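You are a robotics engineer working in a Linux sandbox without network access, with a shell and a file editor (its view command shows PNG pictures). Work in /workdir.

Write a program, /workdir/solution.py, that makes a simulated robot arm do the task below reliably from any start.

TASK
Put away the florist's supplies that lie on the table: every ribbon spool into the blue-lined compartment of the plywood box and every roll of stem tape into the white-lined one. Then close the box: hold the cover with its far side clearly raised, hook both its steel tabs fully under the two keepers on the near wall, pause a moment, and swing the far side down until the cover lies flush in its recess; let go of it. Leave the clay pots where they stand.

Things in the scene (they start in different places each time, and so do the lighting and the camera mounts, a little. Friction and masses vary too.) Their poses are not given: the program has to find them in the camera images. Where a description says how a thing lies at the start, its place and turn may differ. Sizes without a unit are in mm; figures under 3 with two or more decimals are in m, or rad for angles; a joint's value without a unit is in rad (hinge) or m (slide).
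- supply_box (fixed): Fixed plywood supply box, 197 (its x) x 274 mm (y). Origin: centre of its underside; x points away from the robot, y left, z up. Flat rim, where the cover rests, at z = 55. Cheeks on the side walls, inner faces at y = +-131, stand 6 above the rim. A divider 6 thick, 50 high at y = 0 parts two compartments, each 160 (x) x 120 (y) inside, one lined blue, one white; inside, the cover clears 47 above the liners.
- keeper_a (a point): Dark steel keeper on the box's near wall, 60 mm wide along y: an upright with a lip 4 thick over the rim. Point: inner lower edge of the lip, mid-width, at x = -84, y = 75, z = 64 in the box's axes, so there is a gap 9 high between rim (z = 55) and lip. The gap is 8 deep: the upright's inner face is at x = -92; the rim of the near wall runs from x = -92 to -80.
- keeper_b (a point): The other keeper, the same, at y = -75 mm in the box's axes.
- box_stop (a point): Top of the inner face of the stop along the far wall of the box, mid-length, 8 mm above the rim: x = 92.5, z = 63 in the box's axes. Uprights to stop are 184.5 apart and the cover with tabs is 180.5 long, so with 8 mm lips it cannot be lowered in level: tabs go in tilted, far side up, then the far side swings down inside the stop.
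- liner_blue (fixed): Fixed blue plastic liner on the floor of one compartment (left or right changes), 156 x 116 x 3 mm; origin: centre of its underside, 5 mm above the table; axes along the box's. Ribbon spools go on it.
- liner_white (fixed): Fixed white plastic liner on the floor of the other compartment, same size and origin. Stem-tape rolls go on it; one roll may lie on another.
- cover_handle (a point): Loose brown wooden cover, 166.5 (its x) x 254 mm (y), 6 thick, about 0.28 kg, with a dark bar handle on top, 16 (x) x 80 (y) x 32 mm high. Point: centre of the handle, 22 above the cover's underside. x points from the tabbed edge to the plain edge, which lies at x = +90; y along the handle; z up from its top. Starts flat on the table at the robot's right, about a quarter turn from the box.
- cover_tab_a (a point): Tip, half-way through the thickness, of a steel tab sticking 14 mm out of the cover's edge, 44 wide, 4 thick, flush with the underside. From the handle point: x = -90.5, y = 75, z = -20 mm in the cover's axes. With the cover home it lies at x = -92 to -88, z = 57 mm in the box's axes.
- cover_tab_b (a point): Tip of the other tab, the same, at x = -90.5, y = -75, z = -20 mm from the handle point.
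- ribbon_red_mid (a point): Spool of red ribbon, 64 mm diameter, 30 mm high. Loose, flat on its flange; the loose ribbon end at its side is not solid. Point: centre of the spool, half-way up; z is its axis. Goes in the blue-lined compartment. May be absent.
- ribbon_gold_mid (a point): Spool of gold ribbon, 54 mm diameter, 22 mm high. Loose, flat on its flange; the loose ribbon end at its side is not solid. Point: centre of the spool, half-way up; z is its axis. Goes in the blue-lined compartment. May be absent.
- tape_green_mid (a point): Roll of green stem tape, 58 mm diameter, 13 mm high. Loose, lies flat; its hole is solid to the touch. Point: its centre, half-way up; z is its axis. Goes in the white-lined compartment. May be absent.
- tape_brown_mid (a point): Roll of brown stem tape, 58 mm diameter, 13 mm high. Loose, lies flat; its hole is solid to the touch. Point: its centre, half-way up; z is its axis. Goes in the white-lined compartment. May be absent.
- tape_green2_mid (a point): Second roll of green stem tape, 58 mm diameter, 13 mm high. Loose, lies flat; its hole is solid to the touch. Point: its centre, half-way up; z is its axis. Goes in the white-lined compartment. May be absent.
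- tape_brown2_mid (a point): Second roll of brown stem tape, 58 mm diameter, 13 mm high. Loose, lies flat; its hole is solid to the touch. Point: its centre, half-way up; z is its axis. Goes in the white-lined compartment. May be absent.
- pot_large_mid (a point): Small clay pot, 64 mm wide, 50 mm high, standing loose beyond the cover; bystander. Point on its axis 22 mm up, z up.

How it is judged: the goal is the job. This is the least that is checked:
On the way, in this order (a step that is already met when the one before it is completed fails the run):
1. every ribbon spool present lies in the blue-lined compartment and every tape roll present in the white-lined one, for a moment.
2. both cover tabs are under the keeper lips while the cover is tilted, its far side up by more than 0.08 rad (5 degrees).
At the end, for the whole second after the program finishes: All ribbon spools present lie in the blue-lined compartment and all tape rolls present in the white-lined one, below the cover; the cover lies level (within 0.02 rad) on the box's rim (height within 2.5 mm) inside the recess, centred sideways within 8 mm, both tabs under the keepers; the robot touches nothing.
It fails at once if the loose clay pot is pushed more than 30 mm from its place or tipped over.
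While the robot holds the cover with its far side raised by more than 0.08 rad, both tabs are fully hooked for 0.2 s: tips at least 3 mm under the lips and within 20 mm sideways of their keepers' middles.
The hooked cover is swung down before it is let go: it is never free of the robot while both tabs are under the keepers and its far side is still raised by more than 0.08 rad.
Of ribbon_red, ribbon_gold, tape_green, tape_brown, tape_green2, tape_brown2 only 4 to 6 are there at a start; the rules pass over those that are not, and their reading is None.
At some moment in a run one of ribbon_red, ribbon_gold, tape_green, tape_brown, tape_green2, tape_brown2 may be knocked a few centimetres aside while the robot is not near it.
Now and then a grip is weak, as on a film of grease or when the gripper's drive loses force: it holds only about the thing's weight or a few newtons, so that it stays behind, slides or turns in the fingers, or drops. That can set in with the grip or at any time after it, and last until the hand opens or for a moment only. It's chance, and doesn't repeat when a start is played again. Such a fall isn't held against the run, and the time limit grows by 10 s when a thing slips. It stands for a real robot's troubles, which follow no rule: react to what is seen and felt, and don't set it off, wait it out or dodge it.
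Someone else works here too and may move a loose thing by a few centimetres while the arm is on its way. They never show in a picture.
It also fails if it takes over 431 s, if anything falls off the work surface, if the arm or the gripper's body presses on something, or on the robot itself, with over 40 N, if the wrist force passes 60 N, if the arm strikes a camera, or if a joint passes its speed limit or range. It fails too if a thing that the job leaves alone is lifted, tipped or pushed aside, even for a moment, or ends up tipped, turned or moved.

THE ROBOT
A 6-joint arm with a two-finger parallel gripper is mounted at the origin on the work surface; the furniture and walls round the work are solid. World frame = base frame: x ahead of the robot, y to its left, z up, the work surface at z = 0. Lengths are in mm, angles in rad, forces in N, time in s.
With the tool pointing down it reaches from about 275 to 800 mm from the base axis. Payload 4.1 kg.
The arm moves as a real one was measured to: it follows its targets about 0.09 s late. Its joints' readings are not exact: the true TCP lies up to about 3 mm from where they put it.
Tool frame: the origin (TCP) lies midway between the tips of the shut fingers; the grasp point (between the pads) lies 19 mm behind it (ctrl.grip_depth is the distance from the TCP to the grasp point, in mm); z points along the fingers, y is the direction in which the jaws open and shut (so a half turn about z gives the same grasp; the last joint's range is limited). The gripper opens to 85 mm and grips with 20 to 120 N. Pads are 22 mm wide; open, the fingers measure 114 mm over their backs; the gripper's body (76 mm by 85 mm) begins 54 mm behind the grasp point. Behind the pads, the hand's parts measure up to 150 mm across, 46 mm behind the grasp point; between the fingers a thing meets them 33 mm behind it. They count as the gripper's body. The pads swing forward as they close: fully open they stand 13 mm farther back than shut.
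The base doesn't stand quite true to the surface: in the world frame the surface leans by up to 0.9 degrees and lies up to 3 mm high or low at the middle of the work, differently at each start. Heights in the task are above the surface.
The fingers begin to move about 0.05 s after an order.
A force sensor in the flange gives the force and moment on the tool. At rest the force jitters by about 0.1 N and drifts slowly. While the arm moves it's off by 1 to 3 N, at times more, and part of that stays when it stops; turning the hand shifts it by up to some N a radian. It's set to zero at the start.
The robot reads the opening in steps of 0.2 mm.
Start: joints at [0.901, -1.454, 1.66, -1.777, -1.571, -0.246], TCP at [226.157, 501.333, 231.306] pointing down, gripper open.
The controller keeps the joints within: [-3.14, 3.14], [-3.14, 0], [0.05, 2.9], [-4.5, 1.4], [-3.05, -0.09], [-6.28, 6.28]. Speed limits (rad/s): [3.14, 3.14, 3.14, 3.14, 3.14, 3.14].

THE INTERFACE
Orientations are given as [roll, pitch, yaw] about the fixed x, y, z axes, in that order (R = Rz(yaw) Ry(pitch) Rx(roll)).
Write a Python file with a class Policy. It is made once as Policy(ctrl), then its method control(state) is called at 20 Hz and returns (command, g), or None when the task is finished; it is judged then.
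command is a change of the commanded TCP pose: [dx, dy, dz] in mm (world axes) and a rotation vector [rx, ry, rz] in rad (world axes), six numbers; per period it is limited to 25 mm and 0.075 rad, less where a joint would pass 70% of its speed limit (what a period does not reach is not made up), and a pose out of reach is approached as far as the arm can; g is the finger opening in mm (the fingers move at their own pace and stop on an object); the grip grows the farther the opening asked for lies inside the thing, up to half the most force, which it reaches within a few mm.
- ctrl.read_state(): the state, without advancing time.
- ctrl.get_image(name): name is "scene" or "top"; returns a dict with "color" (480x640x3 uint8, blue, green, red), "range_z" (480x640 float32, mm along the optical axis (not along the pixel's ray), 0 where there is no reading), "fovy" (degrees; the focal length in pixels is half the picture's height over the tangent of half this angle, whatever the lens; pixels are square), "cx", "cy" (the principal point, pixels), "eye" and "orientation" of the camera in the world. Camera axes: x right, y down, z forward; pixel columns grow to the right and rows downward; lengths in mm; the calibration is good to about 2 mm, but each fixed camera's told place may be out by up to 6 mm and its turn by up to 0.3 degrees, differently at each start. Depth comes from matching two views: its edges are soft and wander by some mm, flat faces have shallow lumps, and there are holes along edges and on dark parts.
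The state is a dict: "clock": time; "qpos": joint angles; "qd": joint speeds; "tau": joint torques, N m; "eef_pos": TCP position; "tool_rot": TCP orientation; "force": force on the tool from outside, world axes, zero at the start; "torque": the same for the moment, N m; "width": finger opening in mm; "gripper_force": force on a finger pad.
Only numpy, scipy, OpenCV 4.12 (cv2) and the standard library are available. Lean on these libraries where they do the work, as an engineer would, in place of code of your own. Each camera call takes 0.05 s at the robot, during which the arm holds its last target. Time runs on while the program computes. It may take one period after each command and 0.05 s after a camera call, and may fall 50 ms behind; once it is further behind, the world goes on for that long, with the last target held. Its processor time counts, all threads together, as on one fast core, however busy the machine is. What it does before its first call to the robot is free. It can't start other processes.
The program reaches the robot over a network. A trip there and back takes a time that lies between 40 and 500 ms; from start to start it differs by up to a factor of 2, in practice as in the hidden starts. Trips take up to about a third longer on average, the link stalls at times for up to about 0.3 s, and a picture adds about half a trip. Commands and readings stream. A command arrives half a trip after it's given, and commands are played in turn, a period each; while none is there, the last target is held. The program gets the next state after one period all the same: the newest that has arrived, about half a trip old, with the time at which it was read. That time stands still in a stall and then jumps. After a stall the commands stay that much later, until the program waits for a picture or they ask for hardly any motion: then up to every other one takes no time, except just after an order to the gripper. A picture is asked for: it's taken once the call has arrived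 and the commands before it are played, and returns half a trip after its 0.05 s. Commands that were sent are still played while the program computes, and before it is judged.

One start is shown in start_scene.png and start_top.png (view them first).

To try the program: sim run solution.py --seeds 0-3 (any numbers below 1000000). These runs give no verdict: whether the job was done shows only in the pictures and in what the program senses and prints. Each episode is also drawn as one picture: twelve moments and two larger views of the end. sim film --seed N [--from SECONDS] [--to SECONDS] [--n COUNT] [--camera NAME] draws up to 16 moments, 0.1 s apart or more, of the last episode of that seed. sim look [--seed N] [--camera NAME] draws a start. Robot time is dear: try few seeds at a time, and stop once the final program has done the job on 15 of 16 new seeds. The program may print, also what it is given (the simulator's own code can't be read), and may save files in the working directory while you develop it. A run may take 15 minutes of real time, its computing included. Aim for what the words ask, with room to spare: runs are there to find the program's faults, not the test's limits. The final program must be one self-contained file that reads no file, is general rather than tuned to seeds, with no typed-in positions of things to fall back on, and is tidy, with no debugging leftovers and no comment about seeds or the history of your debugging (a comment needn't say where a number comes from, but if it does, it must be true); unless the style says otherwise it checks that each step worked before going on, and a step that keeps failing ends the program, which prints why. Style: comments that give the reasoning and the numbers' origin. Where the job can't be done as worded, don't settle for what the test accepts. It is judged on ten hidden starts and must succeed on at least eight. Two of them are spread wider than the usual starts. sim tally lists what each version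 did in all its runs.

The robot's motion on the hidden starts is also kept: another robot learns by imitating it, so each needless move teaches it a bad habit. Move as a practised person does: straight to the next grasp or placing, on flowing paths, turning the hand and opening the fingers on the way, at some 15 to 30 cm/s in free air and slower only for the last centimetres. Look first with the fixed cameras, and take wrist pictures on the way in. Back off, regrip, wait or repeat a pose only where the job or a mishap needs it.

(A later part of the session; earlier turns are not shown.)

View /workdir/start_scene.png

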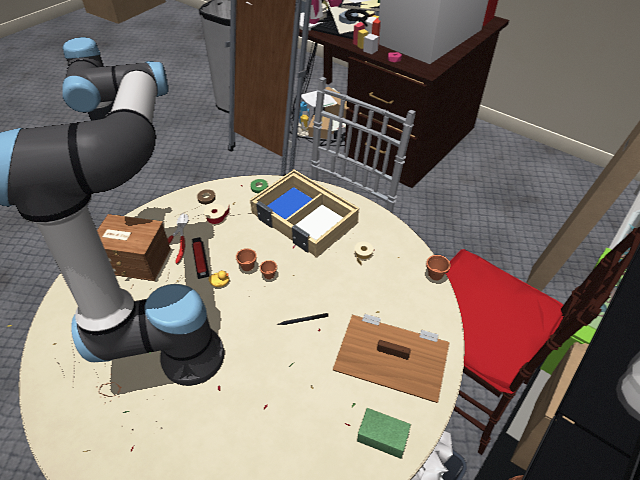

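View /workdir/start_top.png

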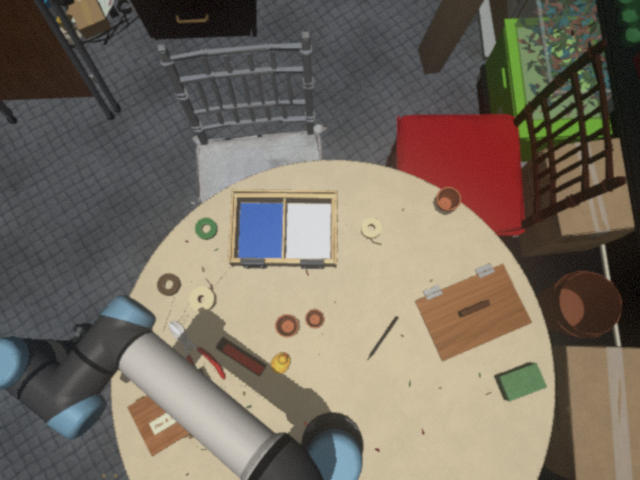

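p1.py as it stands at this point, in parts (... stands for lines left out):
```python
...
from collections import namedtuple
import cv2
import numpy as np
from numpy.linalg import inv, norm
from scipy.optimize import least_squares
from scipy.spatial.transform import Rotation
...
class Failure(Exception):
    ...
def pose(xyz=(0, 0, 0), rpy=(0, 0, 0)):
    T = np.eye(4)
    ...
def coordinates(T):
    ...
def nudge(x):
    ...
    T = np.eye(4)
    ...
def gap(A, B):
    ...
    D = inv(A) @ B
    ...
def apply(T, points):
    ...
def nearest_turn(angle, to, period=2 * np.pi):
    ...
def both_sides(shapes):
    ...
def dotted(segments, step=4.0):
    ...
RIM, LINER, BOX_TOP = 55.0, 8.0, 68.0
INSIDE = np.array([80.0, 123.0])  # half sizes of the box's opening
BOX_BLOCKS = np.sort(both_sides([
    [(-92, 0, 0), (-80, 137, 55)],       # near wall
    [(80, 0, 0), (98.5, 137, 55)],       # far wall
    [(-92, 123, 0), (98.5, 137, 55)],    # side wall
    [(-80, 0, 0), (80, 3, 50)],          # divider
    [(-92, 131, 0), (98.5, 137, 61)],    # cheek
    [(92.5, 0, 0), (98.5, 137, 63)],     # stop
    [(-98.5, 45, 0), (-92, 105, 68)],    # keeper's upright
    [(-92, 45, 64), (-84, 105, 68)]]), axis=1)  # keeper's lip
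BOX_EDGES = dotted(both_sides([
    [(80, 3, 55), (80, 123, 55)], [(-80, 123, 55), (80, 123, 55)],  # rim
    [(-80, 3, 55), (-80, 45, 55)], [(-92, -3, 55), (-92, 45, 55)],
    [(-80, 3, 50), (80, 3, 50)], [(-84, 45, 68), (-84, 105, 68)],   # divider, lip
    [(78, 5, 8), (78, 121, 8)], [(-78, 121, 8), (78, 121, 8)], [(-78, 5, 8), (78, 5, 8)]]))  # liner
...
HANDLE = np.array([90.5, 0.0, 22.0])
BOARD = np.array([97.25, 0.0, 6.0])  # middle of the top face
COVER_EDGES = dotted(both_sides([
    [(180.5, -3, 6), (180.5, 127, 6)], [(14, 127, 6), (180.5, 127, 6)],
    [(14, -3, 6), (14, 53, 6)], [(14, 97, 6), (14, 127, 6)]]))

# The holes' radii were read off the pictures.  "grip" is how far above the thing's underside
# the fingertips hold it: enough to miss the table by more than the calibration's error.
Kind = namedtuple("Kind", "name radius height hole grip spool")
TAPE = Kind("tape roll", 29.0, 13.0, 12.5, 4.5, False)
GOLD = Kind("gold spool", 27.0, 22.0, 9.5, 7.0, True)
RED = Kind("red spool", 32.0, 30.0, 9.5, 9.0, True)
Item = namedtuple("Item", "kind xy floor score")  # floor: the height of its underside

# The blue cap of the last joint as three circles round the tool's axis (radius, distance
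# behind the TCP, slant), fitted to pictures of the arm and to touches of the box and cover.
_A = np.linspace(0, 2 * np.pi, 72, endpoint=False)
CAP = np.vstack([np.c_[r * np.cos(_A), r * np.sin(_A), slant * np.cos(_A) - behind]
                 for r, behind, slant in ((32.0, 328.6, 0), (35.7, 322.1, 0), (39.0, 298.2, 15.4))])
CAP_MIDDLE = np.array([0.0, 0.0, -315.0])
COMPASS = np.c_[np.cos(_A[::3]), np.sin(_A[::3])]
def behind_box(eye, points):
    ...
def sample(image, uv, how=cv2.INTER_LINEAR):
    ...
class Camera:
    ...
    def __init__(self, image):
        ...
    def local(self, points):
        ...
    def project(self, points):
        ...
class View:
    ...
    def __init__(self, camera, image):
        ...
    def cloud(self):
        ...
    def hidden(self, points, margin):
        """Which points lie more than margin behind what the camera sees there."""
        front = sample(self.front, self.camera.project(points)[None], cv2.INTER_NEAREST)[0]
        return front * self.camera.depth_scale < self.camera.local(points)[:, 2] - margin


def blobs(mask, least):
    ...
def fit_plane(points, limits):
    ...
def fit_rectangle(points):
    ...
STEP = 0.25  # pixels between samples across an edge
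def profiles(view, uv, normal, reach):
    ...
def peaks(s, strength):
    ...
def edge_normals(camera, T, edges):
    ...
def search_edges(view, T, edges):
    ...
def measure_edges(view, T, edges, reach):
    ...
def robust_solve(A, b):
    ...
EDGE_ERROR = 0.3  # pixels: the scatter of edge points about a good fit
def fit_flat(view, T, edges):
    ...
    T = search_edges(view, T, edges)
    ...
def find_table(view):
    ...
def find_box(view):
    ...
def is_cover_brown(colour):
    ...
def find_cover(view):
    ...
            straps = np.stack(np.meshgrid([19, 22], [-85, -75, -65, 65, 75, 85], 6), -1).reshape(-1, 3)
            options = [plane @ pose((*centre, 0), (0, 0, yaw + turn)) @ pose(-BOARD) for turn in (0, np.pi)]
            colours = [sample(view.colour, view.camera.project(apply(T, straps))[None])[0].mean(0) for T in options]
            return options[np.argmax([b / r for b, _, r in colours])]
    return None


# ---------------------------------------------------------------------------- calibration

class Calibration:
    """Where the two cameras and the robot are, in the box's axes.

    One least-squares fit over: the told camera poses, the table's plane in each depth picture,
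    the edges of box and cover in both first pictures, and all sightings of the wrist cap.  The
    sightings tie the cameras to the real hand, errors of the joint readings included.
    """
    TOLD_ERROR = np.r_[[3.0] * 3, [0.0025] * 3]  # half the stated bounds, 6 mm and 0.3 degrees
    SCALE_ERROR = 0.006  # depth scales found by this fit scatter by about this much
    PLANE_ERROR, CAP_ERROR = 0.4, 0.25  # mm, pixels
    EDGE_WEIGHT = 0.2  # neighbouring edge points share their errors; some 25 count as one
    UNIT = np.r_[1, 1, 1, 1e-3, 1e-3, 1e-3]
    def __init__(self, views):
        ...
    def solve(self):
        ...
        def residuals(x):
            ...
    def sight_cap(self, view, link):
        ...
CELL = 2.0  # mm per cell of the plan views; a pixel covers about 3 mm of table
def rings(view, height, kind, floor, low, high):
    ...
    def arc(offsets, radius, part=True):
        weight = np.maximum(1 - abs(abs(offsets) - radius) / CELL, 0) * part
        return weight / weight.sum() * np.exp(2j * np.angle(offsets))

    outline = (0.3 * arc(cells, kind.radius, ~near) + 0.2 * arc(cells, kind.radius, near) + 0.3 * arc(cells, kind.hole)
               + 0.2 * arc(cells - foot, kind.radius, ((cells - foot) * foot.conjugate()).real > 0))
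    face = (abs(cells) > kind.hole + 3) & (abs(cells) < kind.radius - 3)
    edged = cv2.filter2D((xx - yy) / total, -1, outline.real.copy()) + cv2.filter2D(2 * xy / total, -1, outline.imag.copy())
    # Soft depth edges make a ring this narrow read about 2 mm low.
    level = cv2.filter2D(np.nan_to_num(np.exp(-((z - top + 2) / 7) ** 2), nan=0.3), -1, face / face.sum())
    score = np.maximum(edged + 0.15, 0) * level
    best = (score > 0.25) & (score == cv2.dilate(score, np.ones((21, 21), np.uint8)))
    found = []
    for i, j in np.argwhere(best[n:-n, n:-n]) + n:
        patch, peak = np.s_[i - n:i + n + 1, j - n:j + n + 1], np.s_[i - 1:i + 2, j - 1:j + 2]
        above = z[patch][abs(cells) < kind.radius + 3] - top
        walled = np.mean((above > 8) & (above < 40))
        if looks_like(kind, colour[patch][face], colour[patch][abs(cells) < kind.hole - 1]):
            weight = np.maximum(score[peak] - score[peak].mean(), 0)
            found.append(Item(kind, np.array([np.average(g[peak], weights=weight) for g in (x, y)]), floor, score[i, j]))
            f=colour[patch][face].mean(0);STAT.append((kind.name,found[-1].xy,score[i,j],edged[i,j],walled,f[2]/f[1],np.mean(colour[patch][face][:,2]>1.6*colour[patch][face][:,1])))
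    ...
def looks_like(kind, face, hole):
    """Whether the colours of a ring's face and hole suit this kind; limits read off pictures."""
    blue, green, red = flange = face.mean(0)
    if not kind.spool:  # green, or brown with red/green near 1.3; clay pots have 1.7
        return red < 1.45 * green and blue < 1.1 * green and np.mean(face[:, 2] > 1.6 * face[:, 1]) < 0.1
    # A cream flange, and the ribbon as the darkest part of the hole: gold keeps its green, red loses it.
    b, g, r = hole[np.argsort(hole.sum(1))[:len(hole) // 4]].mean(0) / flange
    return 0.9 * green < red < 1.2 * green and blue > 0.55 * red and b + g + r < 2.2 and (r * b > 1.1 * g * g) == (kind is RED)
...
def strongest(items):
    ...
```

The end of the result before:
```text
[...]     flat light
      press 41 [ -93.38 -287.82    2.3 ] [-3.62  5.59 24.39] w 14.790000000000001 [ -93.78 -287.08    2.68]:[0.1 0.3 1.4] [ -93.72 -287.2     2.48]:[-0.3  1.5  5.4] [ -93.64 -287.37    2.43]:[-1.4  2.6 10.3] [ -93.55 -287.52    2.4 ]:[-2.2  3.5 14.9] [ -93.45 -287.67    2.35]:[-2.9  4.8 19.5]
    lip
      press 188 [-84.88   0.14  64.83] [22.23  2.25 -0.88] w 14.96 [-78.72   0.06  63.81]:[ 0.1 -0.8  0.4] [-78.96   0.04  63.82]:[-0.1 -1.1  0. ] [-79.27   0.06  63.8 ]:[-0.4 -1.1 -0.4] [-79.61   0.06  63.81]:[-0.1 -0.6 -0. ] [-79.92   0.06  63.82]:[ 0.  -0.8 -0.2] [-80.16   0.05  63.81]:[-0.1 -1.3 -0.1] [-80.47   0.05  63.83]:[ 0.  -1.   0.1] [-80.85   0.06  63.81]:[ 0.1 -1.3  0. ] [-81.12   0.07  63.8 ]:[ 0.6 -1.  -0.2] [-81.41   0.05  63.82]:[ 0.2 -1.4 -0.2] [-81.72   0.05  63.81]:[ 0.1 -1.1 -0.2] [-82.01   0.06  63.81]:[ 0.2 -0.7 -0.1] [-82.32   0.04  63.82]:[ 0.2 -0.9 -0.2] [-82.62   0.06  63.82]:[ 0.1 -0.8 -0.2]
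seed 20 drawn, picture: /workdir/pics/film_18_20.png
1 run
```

```bash
cd /workdir; python3 - <<'E'
s=open('p1.py').read()
s=s.replace('''Item = namedtuple("Item", "kind xy floor score")  # floor: the height of its underside
''','''# floor and top: heights of its lowest and highest point.  lean: its tilt as a rotation vector.
Item = namedtuple("Item", "kind xy floor top score lean", defaults=(0.0, np.zeros(2)))
''')
s=s.replace('''        above = z[patch][abs(cells) < kind.radius + 3] - top
        walled = np.mean((above > 8) & (above < 40))
        if looks_like(''','''        if edged[i, j] > (0.25 if kind.spool else 0.38) and looks_like(''')
s=s.replace('''            found.append(Item(kind, np.array([np.average(g[peak], weights=weight) for g in (x, y)]), floor, score[i, j]))
''','''            xy = np.array([np.average(g[peak], weights=weight) for g in (x, y)])
            found.append(Item(kind, xy, floor, top, score[i, j]))
''')
s='\n'.join(l for l in s.split('\n') if 'STAT' not in l)
s=s.replace('''    if not kind.spool:  # green, or brown with red/green near 1.3; clay pots have 1.7
        return red < 1.45 * green and blue < 1.1 * green and np.mean(face[:, 2] > 1.6 * face[:, 1]) < 0.1
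''','''    if not kind.spool:  # green or dull brown round a lighter hole; not clay-red, not yellow
        return (red < 1.45 * green and 0.45 * red < blue < 1.1 * green and hole.mean() > 0.9 * face.mean()
                and np.mean(face[:, 2] > 1.6 * face[:, 1]) < 0.1)
''')
s=s.replace('''

# ---------------------------------------------------------------------------- calibration''','''

def board_depths(view, T):
    """Measured points (in the cover's frame) of what lies close to the board's top face."""
    q = apply(inv(T), view.cloud()[::2, ::2][is_cover_brown(view.colour[::2, ::2])])
    dx, dy, dz = abs(q - BOARD).T
    # Depth is soft for some 12 mm at the board's edges and round the handle.
    return q[(dx < 72) & (dy < 115) & (dz < 20) & ((abs(q[:, 0] - HANDLE[0]) > 24) | (dy > 56))]


def track_cover(views, guess):
    """Pose of the cover, partly hidden or not, up to 60 mm and 0.4 rad from a guess.  None if not seen.

    Depth gives its plane, the brown area its rough place in that plane, the edges the rest.
    """
    T = guess
    for _ in range(2):
        points = np.vstack([board_depths(view, T) for view in views])
        if len(points) < 150:
            return None
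        T = T @ fit_plane(points, (12, 8, 5, 4)) @ pose((0, 0, -BOARD[2]))

    cell = 3.0
    x, y = np.meshgrid(*[np.arange(-75, 76) * cell] * 2, indexing="ij")
    grid = apply(T, np.dstack([x, y, 0 * x]) + BOARD)
    votes = np.zeros(x.shape, np.float32)  # +1 brown, -1 not brown, 0 hidden
    for view in views:
        brown = is_cover_brown(sample(view.colour, view.camera.project(grid)))
        votes += np.where(brown, 1, -1) * ~view.hidden(grid.reshape(-1, 3), 45).reshape(x.shape)
    outside = np.maximum(abs(x) - 83.25, abs(y) - 127)[20:-20, 20:-20]
    template = (np.clip(-outside / cell, -1, 1) * (abs(outside) < 25)).astype(np.float32)
    trials = []
    for yaw in np.linspace(-0.4, 0.4, 21):
        turned = cv2.warpAffine(template, cv2.getRotationMatrix2D((55, 55), np.degrees(yaw), 1), template.shape)
        _, match, _, (j, i) = cv2.minMaxLoc(cv2.matchTemplate(votes, turned, cv2.TM_CCORR))
        trials.append((match, (i - 20) * cell, (j - 20) * cell, yaw))
    match, dx, dy, yaw = max(trials)
    if match < 0.25 * abs(template).sum():
        return None
    T = T @ pose(BOARD + (dx, dy, 0), (0, 0, yaw)) @ pose(-BOARD)

    depths = [apply(T, board_depths(view, T)) for view in views]
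    for reach in (2.5, 2, 1.5, 1.5):
        A, b = [], []
        for view, points in zip(views, depths):
            dots = apply(T, COVER_EDGES[:, 0])
            seen = ~view.hidden(dots, 45) & ~behind_box(view.camera.pose[:3, 3], dots + (0, 0, 1))
            if seen.any():
                *_, offset, jacobian = measure_edges(view, T, COVER_EDGES[seen], reach)
                A.append(jacobian / EDGE_ERROR)
                b.append(offset / EDGE_ERROR)
            # Depth's lumps are about 1.5 mm high and far wider than a pixel, hence the low weight.
            x, y, z = apply(inv(T), points).T
            A.append(np.c_[0 * x, 0 * x, 0 * x + 1, y, -x, 0 * x] / 6)
            b.append((z - BOARD[2]) / 6)
        T = T @ nudge(robust_solve(np.vstack(A), np.concatenate(b)))
    return T


# ---------------------------------------------------------------------------- calibration''')
s=s.replace('''        front = sample(self.front, self.camera.project(points)[None], cv2.INTER_NEAREST)[0]
''','''        front = sample(self.front, self.camera.project(points)[:, None], cv2.INTER_NEAREST)[:, 0]
''')
open('p1.py','w').write(s)
E
cat > p3.py <<'E'


def in_box(xy):
    return (abs(xy) < INSIDE + 10).all()


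def outline_points():
    """Points (x, y, top) all over the tops of the box's blocks."""
    return np.vstack([[(x, y, high[2]) for x in np.linspace(low[0], high[0], int(high[0] - low[0]) // 4 + 2)
                       for y in np.linspace(low[1], high[1], int(high[1] - low[1]) // 4 + 2)] for low, high in BOX_BLOCKS])


class Table:
    """What lies where: the supplies, and a relief of everything else."""
    GRID = 4.0
    WALLS = outline_points()

    def __init__(self, calibration, views):
        self.blue_side = calibration.blue_side
        p = views[0].cloud()[::4, ::4].reshape(-1, 3)
        p = p[abs(p[:, 2]) < 5]
        robot = apply(calibration.world, p)
        p = p[(norm(robot[:, :2], axis=1) < 850) & (robot[:, 0] > 0), :2]  # the surface within reach
        self.low, self.high = p.min(0), p.max(0)
        self.plan = self.low + self.GRID * np.moveaxis(np.indices(((self.high - self.low) / self.GRID).astype(int)), 0, -1)
        self.items, self.missing = [], []
        for view in views:
            self.update(view, self.low, self.high)
        self.missing = []
        self.ground = np.nan_to_num(self.relief(views[0]))
        self.ground[self.tops(10) > 0] = 0
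        off_box = (abs(self.plan) > (110, 150)).any(2)
        self.clutter = np.dstack([self.plan, self.ground])[(self.ground > 6) & off_box]

    def relief(self, view):
        """Mean height in each cell of the plan; NaN where the arm hides it."""
        p = view.cloud()
        arm = cv2.dilate((p[..., 2] > 140).astype(np.uint8), np.ones((11, 11), np.uint8))
        p = p[(arm == 0) & (p[..., 2] > -15)]
        shape = self.plan.shape[:2]
        cell = np.rint((p[:, :2] - self.low) / self.GRID).astype(int)
        inside = ((cell >= 0) & (cell < shape)).all(1)
        index = np.ravel_multi_index(cell[inside].T, shape)
        total, count = (cv2.GaussianBlur(np.bincount(index, w, shape[0] * shape[1]).reshape(shape).astype(float), (3, 3), 0)
                        for w in (p[inside, 2], None))
        return total / np.where(count > 0.3, count, np.nan)

    def tops(self, margin):
        """The known items' top in each cell of the plan."""
        tops = np.zeros(self.plan.shape[:2])
        for item in self.items:
            tops = np.maximum(tops, item.top * (norm(self.plan - item.xy, axis=2) < item.kind.radius + margin))
        return tops

    def side_for(self, kind):
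        return self.blue_side if kind.spool else -self.blue_side

    def stowed(self, item):
        return in_box(item.xy) and item.xy[1] * self.side_for(item.kind) > 20 and item.top < RIM - 3

    def take(self, item):
        self.items = [other for other in self.items if other is not item]

    def update(self, view, low, high):
        """Bring the list of items up to date between two plan corners."""
        height = view.cloud()[..., 2].copy()
        found = []
        if not (in_box(low) and in_box(high)):
            found += [item for kind in (TAPE, GOLD, RED) for item in rings(view, height, kind, 0, low, high)
                      if (abs(item.xy) > (110, 150)).any()]
        a, b = np.maximum(low, 22 - INSIDE), np.minimum(high, INSIDE - 22)
        if (a < b).all():
            for kind, layers in ((TAPE, 3), (GOLD, 2), (RED, 1)):
                for layer in range(layers):
                    found += rings(view, height, kind, LINER + layer * TAPE.height, a, b)
        # Clutter scores up to 0.4 as a roll, so a weaker one counts only where one is expected.
        found = strongest([new for new in found if new.kind.spool or new.score > 0.42
                           or any(old.kind is TAPE and norm(old.xy - new.xy) < 60 for old in self.items)])
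        fresh, kept = list(found), []
        for old in self.items:
            twin = next((new for new in fresh if new.kind is old.kind and abs(new.floor - old.floor) < 5
                         and norm(new.xy - old.xy) < 10), None)
            if twin:
                fresh = [new for new in fresh if new is not twin]
                agree = norm(twin.xy - old.xy) < 4  # the same place within the pictures' error
                kept.append(twin._replace(xy=(twin.xy + old.xy) / 2) if agree else twin)
            elif (old.xy > low).all() and (old.xy < high).all() and self.gone(old, view, height, found):
                self.missing.append(old.kind)
            else:
                kept.append(old)
        for new in fresh:
            if new.kind in self.missing:
                self.missing.remove(new.kind)
        self.items = kept + fresh

    @staticmethod
    def gone(item, view, height, found):
        """An item that was not found is gone only if its place is taken or seen to be empty."""
        if any(norm(new.xy - item.xy) < 45 and new.floor < item.top - 5 for new in found):
            return True
        face = np.c_[item.xy + 0.7 * item.kind.radius * COMPASS, np.full(len(COMPASS), item.top)]
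        z = sample(height, view.camera.project(face)[None], cv2.INTER_NEAREST)[0]
        return not item.lean.any() and np.mean(z < item.top - 8) > 0.5

    def find_tumbled(self, view):
        """Look for missing items that lie aslant, as bumps that the first picture did not have."""
        relief = self.relief(view)
        rise = relief - np.maximum(self.ground, self.tops(4))
        for bump in blobs(cv2.morphologyEx((rise > 7).astype(np.uint8), cv2.MORPH_OPEN, np.ones((2, 2))), 30):
            points = np.c_[self.plan[bump], relief[bump]]
            colours = sample(view.colour, view.camera.project(points)[None])[0]
            if not self.missing or np.mean(colours[:, 2] > 1.45 * colours[:, 1]) > 0.6:  # a pot or the cover, moved
                continue
            kind = self.missing.pop()
            xy = points[:, :2].mean(0)
            floor, top = LINER * in_box(xy), np.percentile(points[:, 2], 97) + 2
            # A disc tilted by a stands 2 r sin a + h cos a high, and slopes along its short axis.
            tilt = np.arcsin(min((top - floor) / np.hypot(2 * kind.radius, kind.height), 1)) - np.arctan2(kind.height, 2 * kind.radius)
            normal = fit_plane(points, (15, 8))[:2, 2]
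            if tilt > 0.7:
                short = np.linalg.eigh(np.cov(points[:, :2].T))[1][:, 0]
                normal = short * np.copysign(1, short @ normal)
            lean = max(tilt, 0.1) * np.array([-normal[1], normal[0]]) / norm(normal)
            self.items.append(Item(kind, xy, floor, top, 0.0, lean))

    def room(self, xy, tips, opening, yaws, ignore=None):
        """Least sideways distance from the hand, with its fingertips at that height, to anything."""
        rims = [np.c_[item.xy + item.kind.radius * COMPASS, np.full(len(COMPASS), item.top)]
                for item in self.items if item is not ignore]
        p = np.vstack([self.WALLS, self.clutter, *rims]) - (*xy, tips)
        p = p[(norm(p[:, :2], axis=1) < 110) & (p[:, 2] > -2)]
        # The hand's half sizes against height above the tips: from the description, and from
        # lowering it beside a wall of the box.  2 mm are added to the height for its error.
        across = np.interp(p[:, 2] + 2, [30, 40, 62, 66], [11, 20, 20, 38])
        along = np.interp(p[:, 2] + 2, [35, 40, 43, 48], [14.5, 18, 23, 32.5]) + opening / 2
        q = (p[:, 0] + 1j * p[:, 1]) * np.exp(-1j * np.asarray(yaws))[:, None]
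        return np.maximum(abs(q.real) - across, abs(q.imag) - along).min(1, initial=50)

    def plan_grasp(self, item):
        """Room, yaw, opening and fingertip height of the best grasp.

        Jaws across the box (yaw 0) need no turn before placing, so that is preferred wherever
        it leaves 10 mm of room.  A tilted item is held by its level diameter.
        """
        tips = item.floor + item.kind.grip + (item.top - item.floor - item.kind.height) / 2
        yaws = np.linspace(-np.pi / 2, np.pi / 2, 25)
        if item.lean.any():
            level = nearest_turn(np.arctan2(item.lean[1], item.lean[0]) - np.pi / 2, 0, np.pi)
            yaws = level + np.linspace(-1, 1, 7) * min(0.12 / norm(item.lean), 1)
        options = []
        for spare in (11, 8, 5):  # on each side of the item
            opening = min(2 * (item.kind.radius + spare), 85)
            rooms = self.room(item.xy, tips, opening, yaws, item)
            options += [(min(room, spare - 1) - 1.5 * abs(yaw), room, yaw, opening) for room, yaw in zip(rooms, yaws)]
        return *max(options)[1:], tips

    def plan_place(self, item):
        """Place and floor height for an item in its compartment.

        Two places, 37 mm before and behind the middle, leave 11 mm or more all round.  Rolls go
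        two deep.  Other places are used only when something has fallen or been moved there.
        """
        kind, middle = item.kind, 63 * self.side_for(item.kind)
        inside = [other for other in self.items if in_box(other.xy) and other.xy[1] * middle > 0]
        reach = INSIDE[0] - kind.radius - 3
        places = [(x, middle + y) for x in (37, -37, reach, -reach, 0) for y in (0, 7, -7)]
        places += [(np.clip(other.xy[0], -reach, reach), np.clip(other.xy[1], middle - 9, middle + 9)) for other in inside]
        options = []
        for rank, place in enumerate(np.array(places, float)):
            under = max((other for other in inside if norm(other.xy - place) < other.kind.radius + kind.radius + 2),
                        key=lambda other: other.top, default=None)
            floor = under.top if under else LINER
            off_centre = norm(under.xy - place) if under else 0
            options.append((floor + min(off_centre, 25) * (off_centre > 4) + 0.1 * rank, rank, floor))
        _, rank, floor = min(options)
        return np.array(places[rank]), floor
E
cat > p4.py <<'E'


class Mishap(Exception):
    """A step went wrong in a way that another try may mend."""


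class Blocked(Mishap):
    """The hand met more force than the move allowed."""


class Arm:
    """Moves and pictures.  Methods that take time are generators of one command per period."""
    CAMERAS = ("top", "scene")

    def __init__(self, ctrl):
        self.ctrl = ctrl
        images = [ctrl.get_image(name) for name in self.CAMERAS]
        self.first_views = [View(Camera(image), image) for image in images]
        self.calibration = Calibration(self.first_views)
        self.state = ctrl.read_state()
        self.target = self.measured()  # the commanded hand, in the robot's axes
        self.opening = 85.0
        self.least_width = 0.0  # fingers that close past this have lost what they held
        self.calibration.sight_cap(self.first_views[1], self.cap_link())
        self.calibration.solve()

    def measured(self):
        return pose(self.state["eef_pos"], self.state["tool_rot"]) @ FLIP

    def cap_link(self):
        return self.measured() @ FLIP @ pose(rpy=(0, 0, -self.state["qpos"][5]))

    def hand(self):
        """The commanded hand in the box's axes."""
        return inv(self.calibration.world) @ self.target

    def command(self, target):
        turn = Rotation.from_matrix(target[:3, :3] @ self.target[:3, :3].T).as_rotvec()
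        change = np.r_[target[:3, 3] - self.target[:3, 3], turn]
        self.target = target
        return change, self.opening

    def wait(self, seconds):
        for _ in range(round(seconds / PERIOD)):
            yield self.command(self.target)

    def move(self, ways, held=np.eye(4), force=20.0):
        """Take the frame `held` (given in the hand) through waypoints, watching force and grip."""
        start = coordinates(self.hand() @ held)
        start[5] = nearest_turn(start[5], ways[0].at[5])
        path, rest = trajectory(start, ways), np.array(self.state["force"])
        world, unheld = self.calibration.world, inv(held)
        for k, (at, leg) in enumerate(path):
            if norm(self.state["force"] - rest) > force:
                # The commands run ahead of the readings: take back what was sent since the touch.
                back = coordinates(inv(world) @ self.measured() @ held)
                back[5] = nearest_turn(back[5], at[5])
                for at, _ in trajectory(path[k - 1][0], [Way(back, NEAR)]):
                    yield self.command(world @ pose(at[:3], at[3:]) @ unheld)
                raise Blocked(f"something is in the way at {back[:3].round()}")
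            if self.state["width"] < self.least_width:
                self.least_width = 0.0
                for step in np.cumsum([0.85, 0.7, 0.55, 0.4, 0.25, 0.1]) if k else ():  # brake along the path
                    at = [np.interp(k - 1 + step, range(len(path)), column) for column in np.array([p for p, _ in path]).T]
                    yield self.command(world @ pose(at[:3], at[3:]) @ unheld)
                raise Mishap("it slipped out of the fingers")
            if leg and ways[leg - 1].opening is not None:
                self.opening = ways[leg - 1].opening
            yield self.command(world @ pose(at[:3], at[3:]) @ unheld)

    def look(self, *names, settle=0.1):
        """Pictures with the arm at rest.  Each is also a sighting of the cap for the calibration."""
        yield from self.wait(settle)  # the arm follows 0.09 s late
        views = [View(self.calibration.cameras[self.CAMERAS.index(name)], self.ctrl.get_image(name)) for name in names]
        self.state = self.ctrl.read_state()
        if norm(self.measured()[:3, 3] - self.target[:3, 3]) < 0.7:  # else the reading is not of that moment
            if sum(self.calibration.sight_cap(view, self.cap_link()) for view in views):
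                self.calibration.solve()
        return views

    def grip(self, size):
        """Close on a thing of this size.  The top picture is taken while the result travels back."""
        closing = 0.1 + (self.opening - size) / 170  # the fingers were timed at 170 mm/s
        self.opening = size - 6  # the grip is at its firmest from 3 mm inside
        view, = yield from self.look("top", settle=closing)
        for _ in range(20):
            if self.state["gripper_force"] > 1 or self.state["width"] < size - 4:
                break
            yield from self.wait(PERIOD)
        if not size - 4 < self.state["width"] < size + 6:
            raise Mishap(f"the fingers closed to {self.state['width']:.0f} mm, not {size:.0f}")
        self.least_width = size - 4
        return view

    def release(self, opening):
        self.least_width, self.opening = 0.0, opening
        yield from self.wait(0.15)


# ------------------------------------------------------------------------------------ job

TRAVEL = 95.0  # TCP height on the way: what is carried passes the keepers (68) with 20 to spare
HOVER = 75.0   # from here the scene camera, 40 degrees above the table, sees under the hand
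CORNER = 60.0  # a corner this round has moved only 10 mm sideways when it passes the keepers' height
DROP = 2.5     # items are let go this far above their floor, the error of the heights

# Places of the cover's tab line.  At 0.17 rad the far side is up by 30 mm and the tabs fit
# the keepers between z = 55 and 58.7; their tips pass the lip's edge between 55 and 60.
TILT = -0.17
STAND_OFF = (-76.0, 0, 80.0, 0, TILT, 0)  # 7 mm before the lips, 20 above the cheeks
MOUTH = (-78.0, 0, 57.6, 0, TILT, 0)
HOOKED = (-90.7, 0, 56.8, 0, TILT, 0)     # home is x = -92 to -88
LEVEL = (-90.5, 0, 56.8, 0, 0, 0)
SEATED = (-90.5, 0, 52.5, 0, 0, 0)        # below the rim: this move ends by touch


class Job:
    def __init__(self, ctrl):
        self.arm = Arm(ctrl)
        self.table = Table(self.arm.calibration, self.arm.first_views)
        self.cover = self.arm.calibration.cover
        self.was_hooked = False
        self.first_grasp = True

    def run(self):
        mishaps = {"put the supplies away": 0, "close the box": 0}
        while True:
            loose = [item for item in self.table.items if not self.table.stowed(item)]
            step = "put the supplies away" if loose or self.table.missing else "close the box"
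            try:
                if self.table.missing and not loose:
                    yield from self.search()
                elif loose:
                    yield from self.put_away(self.choose(loose))
                elif (yield from self.close_box()):
                    print("The supplies are put away and the box is closed.")
                    return
            except Mishap as mishap:
                print(f"{self.arm.state['clock']:.1f} s, trying to {step}: {mishap}")
                mishaps[step] += 1
                if mishaps[step] > 7:
                    raise Failure(f"could not {step}: {mishap}")

    # -- getting about

    def travel(self, goal, opening=None, height=TRAVEL):
        """One arc from where the hand is to a pose; it turns and opens while it is high."""
        here = coordinates(self.arm.hand())
        goal = np.array(goal, float)
        goal[5] = nearest_turn(goal[5], here[5])
        rise = np.r_[here[:2], max(here[2], height), here[3:]]
        ways = [Way(rise, FAST, CORNER, opening)]
        if norm(goal[:2] - here[:2]) > 40 or abs(goal[5] - here[5]) > 0.3:
            ways.append(Way(np.r_[goal[:2], max(goal[2], height), goal[3:]], FAST, CORNER))
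        else:
            ways = [Way(np.r_[here[:2], max(here[2], goal[2]), here[3:]], FAST, 20, opening)]
        yield from self.arm.move(ways + [Way(goal)])
        if opening is not None:
            self.arm.opening = opening

    def step_aside(self, xy):
        """Take the arm out of the top camera's view of a place: 300 mm round the base, to the right."""
        world = self.arm.calibration.world
        place = complex(*apply(world, (*xy, 0))[:2])
        aside = 500 * np.exp(1j * (np.angle(place) - 0.6))
        yield from self.travel((*apply(inv(world), (aside.real, aside.imag, 0))[:2], 130, 0, 0, coordinates(self.arm.hand())[5]))

    def survey(self, views):
        for view in views:
            self.table.update(view, self.table.low, self.table.high)

    # -- spools and rolls

    def choose(self, loose):
        """The nearest item with room for the fingers; taking it makes room for its neighbours."""
        hand = self.arm.hand()[:2, 3]
        return min(loose, key=lambda item: norm(item.xy - hand) - 100 * min(self.table.plan_grasp(item)[0], 6)
                   - 1000 * (item.floor > LINER))

    def put_away(self, item):
        arm, table = self.arm, self.table
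        _, yaw, opening, _ = table.plan_grasp(item)
        hover = max(HOVER, item.top + 20)
        yield from self.travel((*item.xy, hover, 0, 0, yaw), opening)

        # Things get moved, so the last look is from just above.  The first time, the top camera
        # must see the cap too, or the table's height is not known well enough.
        views = yield from arm.look(*(("top", "scene") if self.first_grasp else ("scene",)))
        self.first_grasp = False
        if not in_box(item.xy) and not item.lean.any():  # the scene camera sees little of the box's floor
            table.update(views[-1], item.xy - 80, item.xy + 80)
            again = [other for other in table.items if other.kind is item.kind and norm(other.xy - item.xy) < 80 and not in_box(other.xy)]
            if not again:
                raise Mishap(f"the {item.kind.name} is no longer there")
            item = min(again, key=lambda other: norm(other.xy - item.xy))
        room, yaw, arm.opening, tips = table.plan_grasp(item)
        if room < 1:
            raise Mishap(f"there is no room for the fingers round the {item.kind.name}")

        size = 2 * item.kind.radius
        z = tips - tip_rise(size)  # the tips come forward as they close
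        grasp = lambda height: (*item.xy, height, 0, 0, yaw)
        try:
            yield from arm.move([Way(grasp(hover), FAST, 15), Way(grasp(item.top)), Way(grasp(z), NEAR)])
            view = yield from arm.grip(size)
            table.take(item)
            table.update(view, -INSIDE, INSIDE)
            xy, floor = table.plan_place(item)
            down = floor + DROP + z - item.floor
            place = lambda height: (*xy, height, 0, 0, 0)
            high = TRAVEL + max(z - item.floor, 0)
            # On the way down the grip is eased to some 15 N: an item that has crept down the
            # fingers then slides back when it lands, instead of jamming the stiff arm.
            eased = arm.state["width"] + 0.4
            yield from arm.move([Way(grasp(high), FAST, CORNER), Way(place(high), FAST, CORNER),
                                 Way(place(down + 20), FAST, 0, eased), Way(place(down), NEAR)])
        except Mishap:
            table.take(item)
            table.missing.append(item.kind)
            yield from arm.release(min(size + 8, 85))
            yield from self.search()
            raise
        table.items.append(Item(item.kind, xy, floor, floor + item.kind.height))
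        yield from arm.release(size + 7)

    def search(self):
        """Find what slipped or was moved: from where the hand is, then with the arm out of the way."""
        here = coordinates(self.arm.hand())
        if here[2] < HOVER:
            yield from self.travel((*here[:2], HOVER, 0, 0, here[5]))
        self.survey((yield from self.arm.look("scene")))
        if self.table.missing:
            yield from self.step_aside((0, min(here[1], -60)))
            view, = yield from self.arm.look("top")
            self.survey([view])
            self.table.find_tumbled(view)
        # Neither on the table nor sticking out of the box: it lies under another in its compartment.
        self.table.missing.clear()

    # -- the cover

    def close_box(self):
        """One try at the cover.  False if supplies turn out to be left; True once it is seen closed."""
        arm = self.arm
        try:
            held = yield from self.pick_up_cover()
            if held is None:
                return False
            for tries_left in (2, 1, 0):
                try:
                    held = yield from self.measure_hold(held)
                    held = yield from self.hook(held)
                    yield from self.swing_down(held)
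                    break
                except Blocked as blocked:
                    print(f"{arm.state['clock']:.1f} s, hooking the cover: {blocked}")
                    yield from arm.move(self.way_out(arm.hand() @ held), held, 40)
                    if not tries_left:
                        raise Failure("the cover will not go under the keepers and into its recess")
        except Mishap:
            yield from self.let_go_of_cover()
            if not (self.was_hooked and self.is_closed()):
                raise
        else:
            yield from self.let_go_of_cover()
            if not self.is_closed():
                raise Mishap("the cover is not seated")
        return True

    def pick_up_cover(self):
        """Grasp the handle and bring the cover before the keepers.  Returns its pose in the hand."""
        arm, here = self.arm, coordinates(self.arm.hand())
        # The jaws close along the cover's x.  Either way round will do: take the one that splits
        # the half turn between the way to the cover and the way back, near the wrist's middle.
        yaw = nearest_turn(coordinates(self.cover)[5] + np.pi / 2, here[5], np.pi)
        quarter = nearest_turn(yaw - coordinates(self.cover)[5], 0)
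        # The tips stay 7 mm above the board; the pads then hold the top 25 mm of the handle.
        grasp = pose((HANDLE[0], 0, 13), (0, 0, quarter))
        above = pose((0, 0, 65))
        yield from self.travel(coordinates(self.cover @ grasp @ above), 50)
        cover = track_cover((yield from arm.look("scene")), self.cover)
        if cover is None:
            raise Mishap("the cover is no longer there")
        self.cover = self.settled(cover)
        ways = [Way(coordinates(self.cover @ grasp @ pose((0, 0, up))), speed, blend)
                for up, speed, blend in ((60, FAST, 15), (25, FAST, 0), (0, NEAR, 0))]
        yield from arm.move(ways)
        view = yield from arm.grip(16)

        start = coordinates(self.cover)
        if start[2] < 20:  # last chance to see into the box, and the arm is clear of it
            self.survey([view])
            self.table.find_tumbled(view)
            self.table.missing.clear()
            if not all(map(self.table.stowed, self.table.items)):
                yield from arm.release(50)
                return None
        held = inv(arm.hand()) @ self.cover
        if in_box(apply(self.cover, HANDLE)[:2] * 0.8) and start[0] < -80 and 50 < start[2] < 62:
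            ways = self.way_out(self.cover)
        else:
            # The handle is what travels, so the cover turns about its middle, clear of the pots (50).
            held_by = held @ pose(HANDLE)
            a, b = coordinates(self.cover @ pose(HANDLE)), coordinates(pose(STAND_OFF[:3], STAND_OFF[3:]) @ pose(HANDLE))
            high = max(b[2] + 12, a[2] + 45)
            ways = [Way((*a[:2], high, *a[3:]), FAST, 55), Way((*b[:2], high, *b[3:]), FAST, 40), Way(b)]
            yield from arm.move(ways, held_by)
            return held
        yield from arm.move(ways, held, 30)
        return held

    @staticmethod
    def settled(cover):
        """A cover found within the pictures' error of the table is taken to lie flat on it."""
        x, y, z, roll, pitch, yaw = coordinates(cover)
        flat = abs(apply(cover, BOARD)[2] - BOARD[2]) < 4 and np.hypot(roll, pitch) < 0.04
        return pose((x, y, 0), (0, 0, yaw)) if flat else cover

    @staticmethod
    def way_out(cover):
        """Waypoints that unhook the cover: far side up, tabs out, up to the stand-off."""
        x, y, z, roll, _, yaw = coordinates(cover)
        return [Way((x, y, z, roll, TILT, yaw), 30, 3), Way((max(x, MOUTH[0]), y, z + 0.5, roll, TILT, yaw), 20, 3), Way(STAND_OFF, 50)]

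    def measure_hold(self, held):
        """The cover's pose in the hand, from both cameras.  Their common errors cancel against the box."""
        views = yield from self.arm.look("top", "scene")
        cover = track_cover(views, self.arm.hand() @ held)
        if cover is None or self.arm.state["width"] < self.arm.least_width:
            raise Mishap("the cover is not seen in the hand")
        self.cover = cover
        return inv(self.arm.hand()) @ cover

    def hook(self, held):
        """Slide the tabs under the lips and pause there; the pause's pictures check the result.

        The held tabs give 6 to 8 N/mm (measured), so at 8 mm/s a collision stays near 35 N.
        """
        above = (*MOUTH[:2], MOUTH[2] + 6, *MOUTH[3:])
        try:
            yield from self.arm.move([Way(STAND_OFF, 50, 10), Way(above, 50), Way(MOUTH, 12, 2), Way(HOOKED, 8)], held, 7)
        except Blocked:
            if (self.arm.hand() @ held)[0, 3] > -88.5:  # else it is the uprights: fully home
                raise
        held = yield from self.measure_hold(held)
        x, y, z, _, pitch, yaw = coordinates(self.cover)
        if x + 75 * abs(yaw) > -88 or z > 60.5 or pitch > -0.11:
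            raise Blocked(f"the tabs are at x = {x:.1f}, z = {z:.1f}, not under the lips")
        self.was_hooked = True
        return held

    def swing_down(self, held):
        """Turn the cover about its tabs until level, then lower it until the rim carries it.

        Flat on the rim it gives 17 N/mm (measured), hence 3 mm/s.  The grip is eased to about 30 N
        so that the handle would slide rather than jam.
        """
        self.arm.opening = self.arm.state["width"] - 0.1
        nearly = (*LEVEL[:4], TILT / 3, 0)
        yield from self.arm.move([Way(nearly, 40), Way(LEVEL, 16)], held, 14)
        try:
            yield from self.arm.move([Way(SEATED, 3)], held, 3.5)
        except Blocked:
            return

    def let_go_of_cover(self):
        """Open, rise clear of the handle and see where the cover lies."""
        arm = self.arm
        yield from arm.release(45)
        yield from arm.move([Way(coordinates(arm.hand() @ pose((0, 0, 50))))])
        cover = track_cover((yield from arm.look("top", "scene")), self.cover)
        for place in (arm.hand()[:2, 3], (0, 450)) if cover is None else ():
            yield from self.step_aside(place)
            views = yield from arm.look("top", "scene")
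            rough = next((T for T in map(find_cover, views) if T is not None), None)
            cover = None if rough is None else track_cover(views, rough)
            if cover is not None:
                break
        if cover is None:
            raise Failure("the cover cannot be found")
        self.cover = self.settled(cover)

    def is_closed(self):
        """Lying on a cheek, the stop or a lip would lift its middle by 3 mm or more and tilt it."""
        x, y, _, roll, pitch, yaw = coordinates(self.cover)
        lift = apply(self.cover, BOARD)[2] - BOARD[2] - RIM
        return x < -86.5 and abs(y) < 7 and abs(yaw) < 0.06 and abs(lift) < 2.5 and np.hypot(roll, pitch) < 0.02


class Policy:
    def __init__(self, ctrl):
        self.ctrl = ctrl
        self.job = self.steps = None

    def control(self, state):
        try:
            if self.job is None:
                self.job = Job(self.ctrl)
                self.steps = self.job.run()
            else:
                self.job.arm.state = state
            return next(self.steps, None)
        except Failure as failure:
            print(f"Stopped: {failure}.")
            return None
E
cat > dbg.py <<'E'


# ---- development harness
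import pickle,time,os
np.set_printoptions(precision=2,suppress=True,linewidth=220)
_P=Policy
class Ctl:
    def __init__(s,c,rec): s.c=c;s.rec=rec
    def read_state(s): return s.c.read_state()
    def get_image(s,n):
        im=s.c.get_image(n);s.rec(('img',n,im,s.c.read_state()));return im
_tc=track_cover
def track_cover(views,guess):
    T=_tc(views,guess)
    f=lambda T:None if T is None else (coordinates(T)*[1,1,1,1e3,1e3,1e3]).round(1)
    print(' cover %.1f'%POL.job.arm.state['clock'],len(views),f(guess),'->',f(T));return T
_up=Table.update
def up(s,v,lo,hi):
    b=list(s.items);_up(s,v,lo,hi)
    fm=lambda L:' '.join('%s(%.0f,%.0f,%.0f|%.2f)'%(i.kind.name[0],*i.xy,i.floor,i.score) for i in L)
    new=[i for i in s.items if not any(o.kind is i.kind and norm(o.xy-i.xy)<4 and o.floor==i.floor for o in b)]
    old=[i for i in b if not any(o.kind is i.kind and norm(o.xy-i.xy)<4 and o.floor==i.floor for o in s.items)]
    if new or old: print(' upd %.1f'%(POL.job.arm.state['clock'] if POL.job else 0),'+',fm(new),'-',fm(old),[k.name for k in s.missing])
Table.update=up
_g=Table.gone
def gone(item,view,height,found):
    r=_g(item,view,height,found)
    if not r and not in_box(item.xy): print('  unseen',item.kind.name,item.xy)
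    return r
Table.gone=staticmethod(gone)
class Policy(_P):
    def __init__(s,ctrl):
        global POL;POL=s
        s.name='data/r_%d.pkl'%(time.time_ns()//1000%10**9);s.f=open(s.name,'wb');print(s.name)
        super().__init__(Ctl(ctrl,s.rec))
    def rec(s,x): pickle.dump(x,s.f);s.f.flush()
    def control(s,st):
        r=super().control(st)
        if s.job:s.rec(('tick',st,coordinates(s.job.arm.hand()),s.job.arm.opening,s.job.arm.calibration.world))
        return r
E
cat > mk.sh <<'E'
cat p1.py p3.py p2.py p4.py > solution.py; cat solution.py dbg.py > dev.py
E
sh mk.sh; sim run dev.py --seeds 1-2
```

```text
seed 1: stopped at 1.13 s: the program stopped with an error, or used up its computing time (1.13 s)
  peaks (forces smoothed over 0.04 s; joint_speed as a share of its limit): {'wrist_N': 0.03, 'joint_speed': 0.0}
  printed:
    Traceback (most recent call last):
      File "/workdir/dev.py", line 1191, in control
        r=super().control(st)
      File "/workdir/dev.py", line 1146, in control
        self.job = Job(self.ctrl)
                   ~~~^^^^^^^^^^^
      File "/workdir/dev.py", line 867, in __init__
        self.arm = Arm(ctrl)
                   ~~~^^^^^^
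      File "/workdir/dev.py", line 767, in __init__
        self.calibration = Calibration(self.first_views)
                           ~~~~~~~~~~~^^^^^^^^^^^^^^^^^^
      File "/workdir/dev.py", line 384, in __init__
        box, self.blue_side = find_box(views[0])
                              ~~~~~~~~^^^^^^^^^^
      File "/workdir/dev.py", line 274, in find_box
        for liner in blobs((b > 1.5 * r) & (b > 1.15 * g) & (abs(p[..., 2] - LINER) < 10), 500):
                     ~~~~~^^^^^^^^^^^^^^^^^^^^^^^^^^^^^^^^^^^^^^^^^^^^^^^^^^^^^^^^^^^^^^^^^^^^^
      File "/workdir/dev.py", line 176, in blobs
        return [labels == 1 + k for k in np.argsort(-area) if area[k] >= least]
                                                     ^^^^
    NameError: name 'area' is not defined
    data/r_725264866.pkl
seed 2: stopped at 1.09 s: the program stopped with an error, or used up its computing time (1.09 s)
  peaks (forces smoothed over 0.04 s; joint_speed as a share of its limit): {'wrist_N': 0.03, 'joint_speed': 0.0}
  printed:
    Traceback (most recent call last):
      File "/workdir/dev.py", line 1191, in control
        r=super().control(st)
      File "/workdir/dev.py", line 1146, in control
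        self.job = Job(self.ctrl)
                   ~~~^^^^^^^^^^^
      File "/workdir/dev.py", line 867, in __init__
        self.arm = Arm(ctrl)
                   ~~~^^^^^^
      File "/workdir/dev.py", line 767, in __init__
        self.calibration = Calibration(self.first_views)
                           ~~~~~~~~~~~^^^^^^^^^^^^^^^^^^
      File "/workdir/dev.py", line 384, in __init__
        box, self.blue_side = find_box(views[0])
                              ~~~~~~~~^^^^^^^^^^
      File "/workdir/dev.py", line 274, in find_box
        for liner in blobs((b > 1.5 * r) & (b > 1.15 * g) & (abs(p[..., 2] - LINER) < 10), 500):
                     ~~~~~^^^^^^^^^^^^^^^^^^^^^^^^^^^^^^^^^^^^^^^^^^^^^^^^^^^^^^^^^^^^^^^^^^^^^
      File "/workdir/dev.py", line 176, in blobs
        return [labels == 1 + k for k in np.argsort(-area) if area[k] >= least]
                                                     ^^^^
    NameError: name 'area' is not defined
    data/r_725265350.pkl
2 run
```

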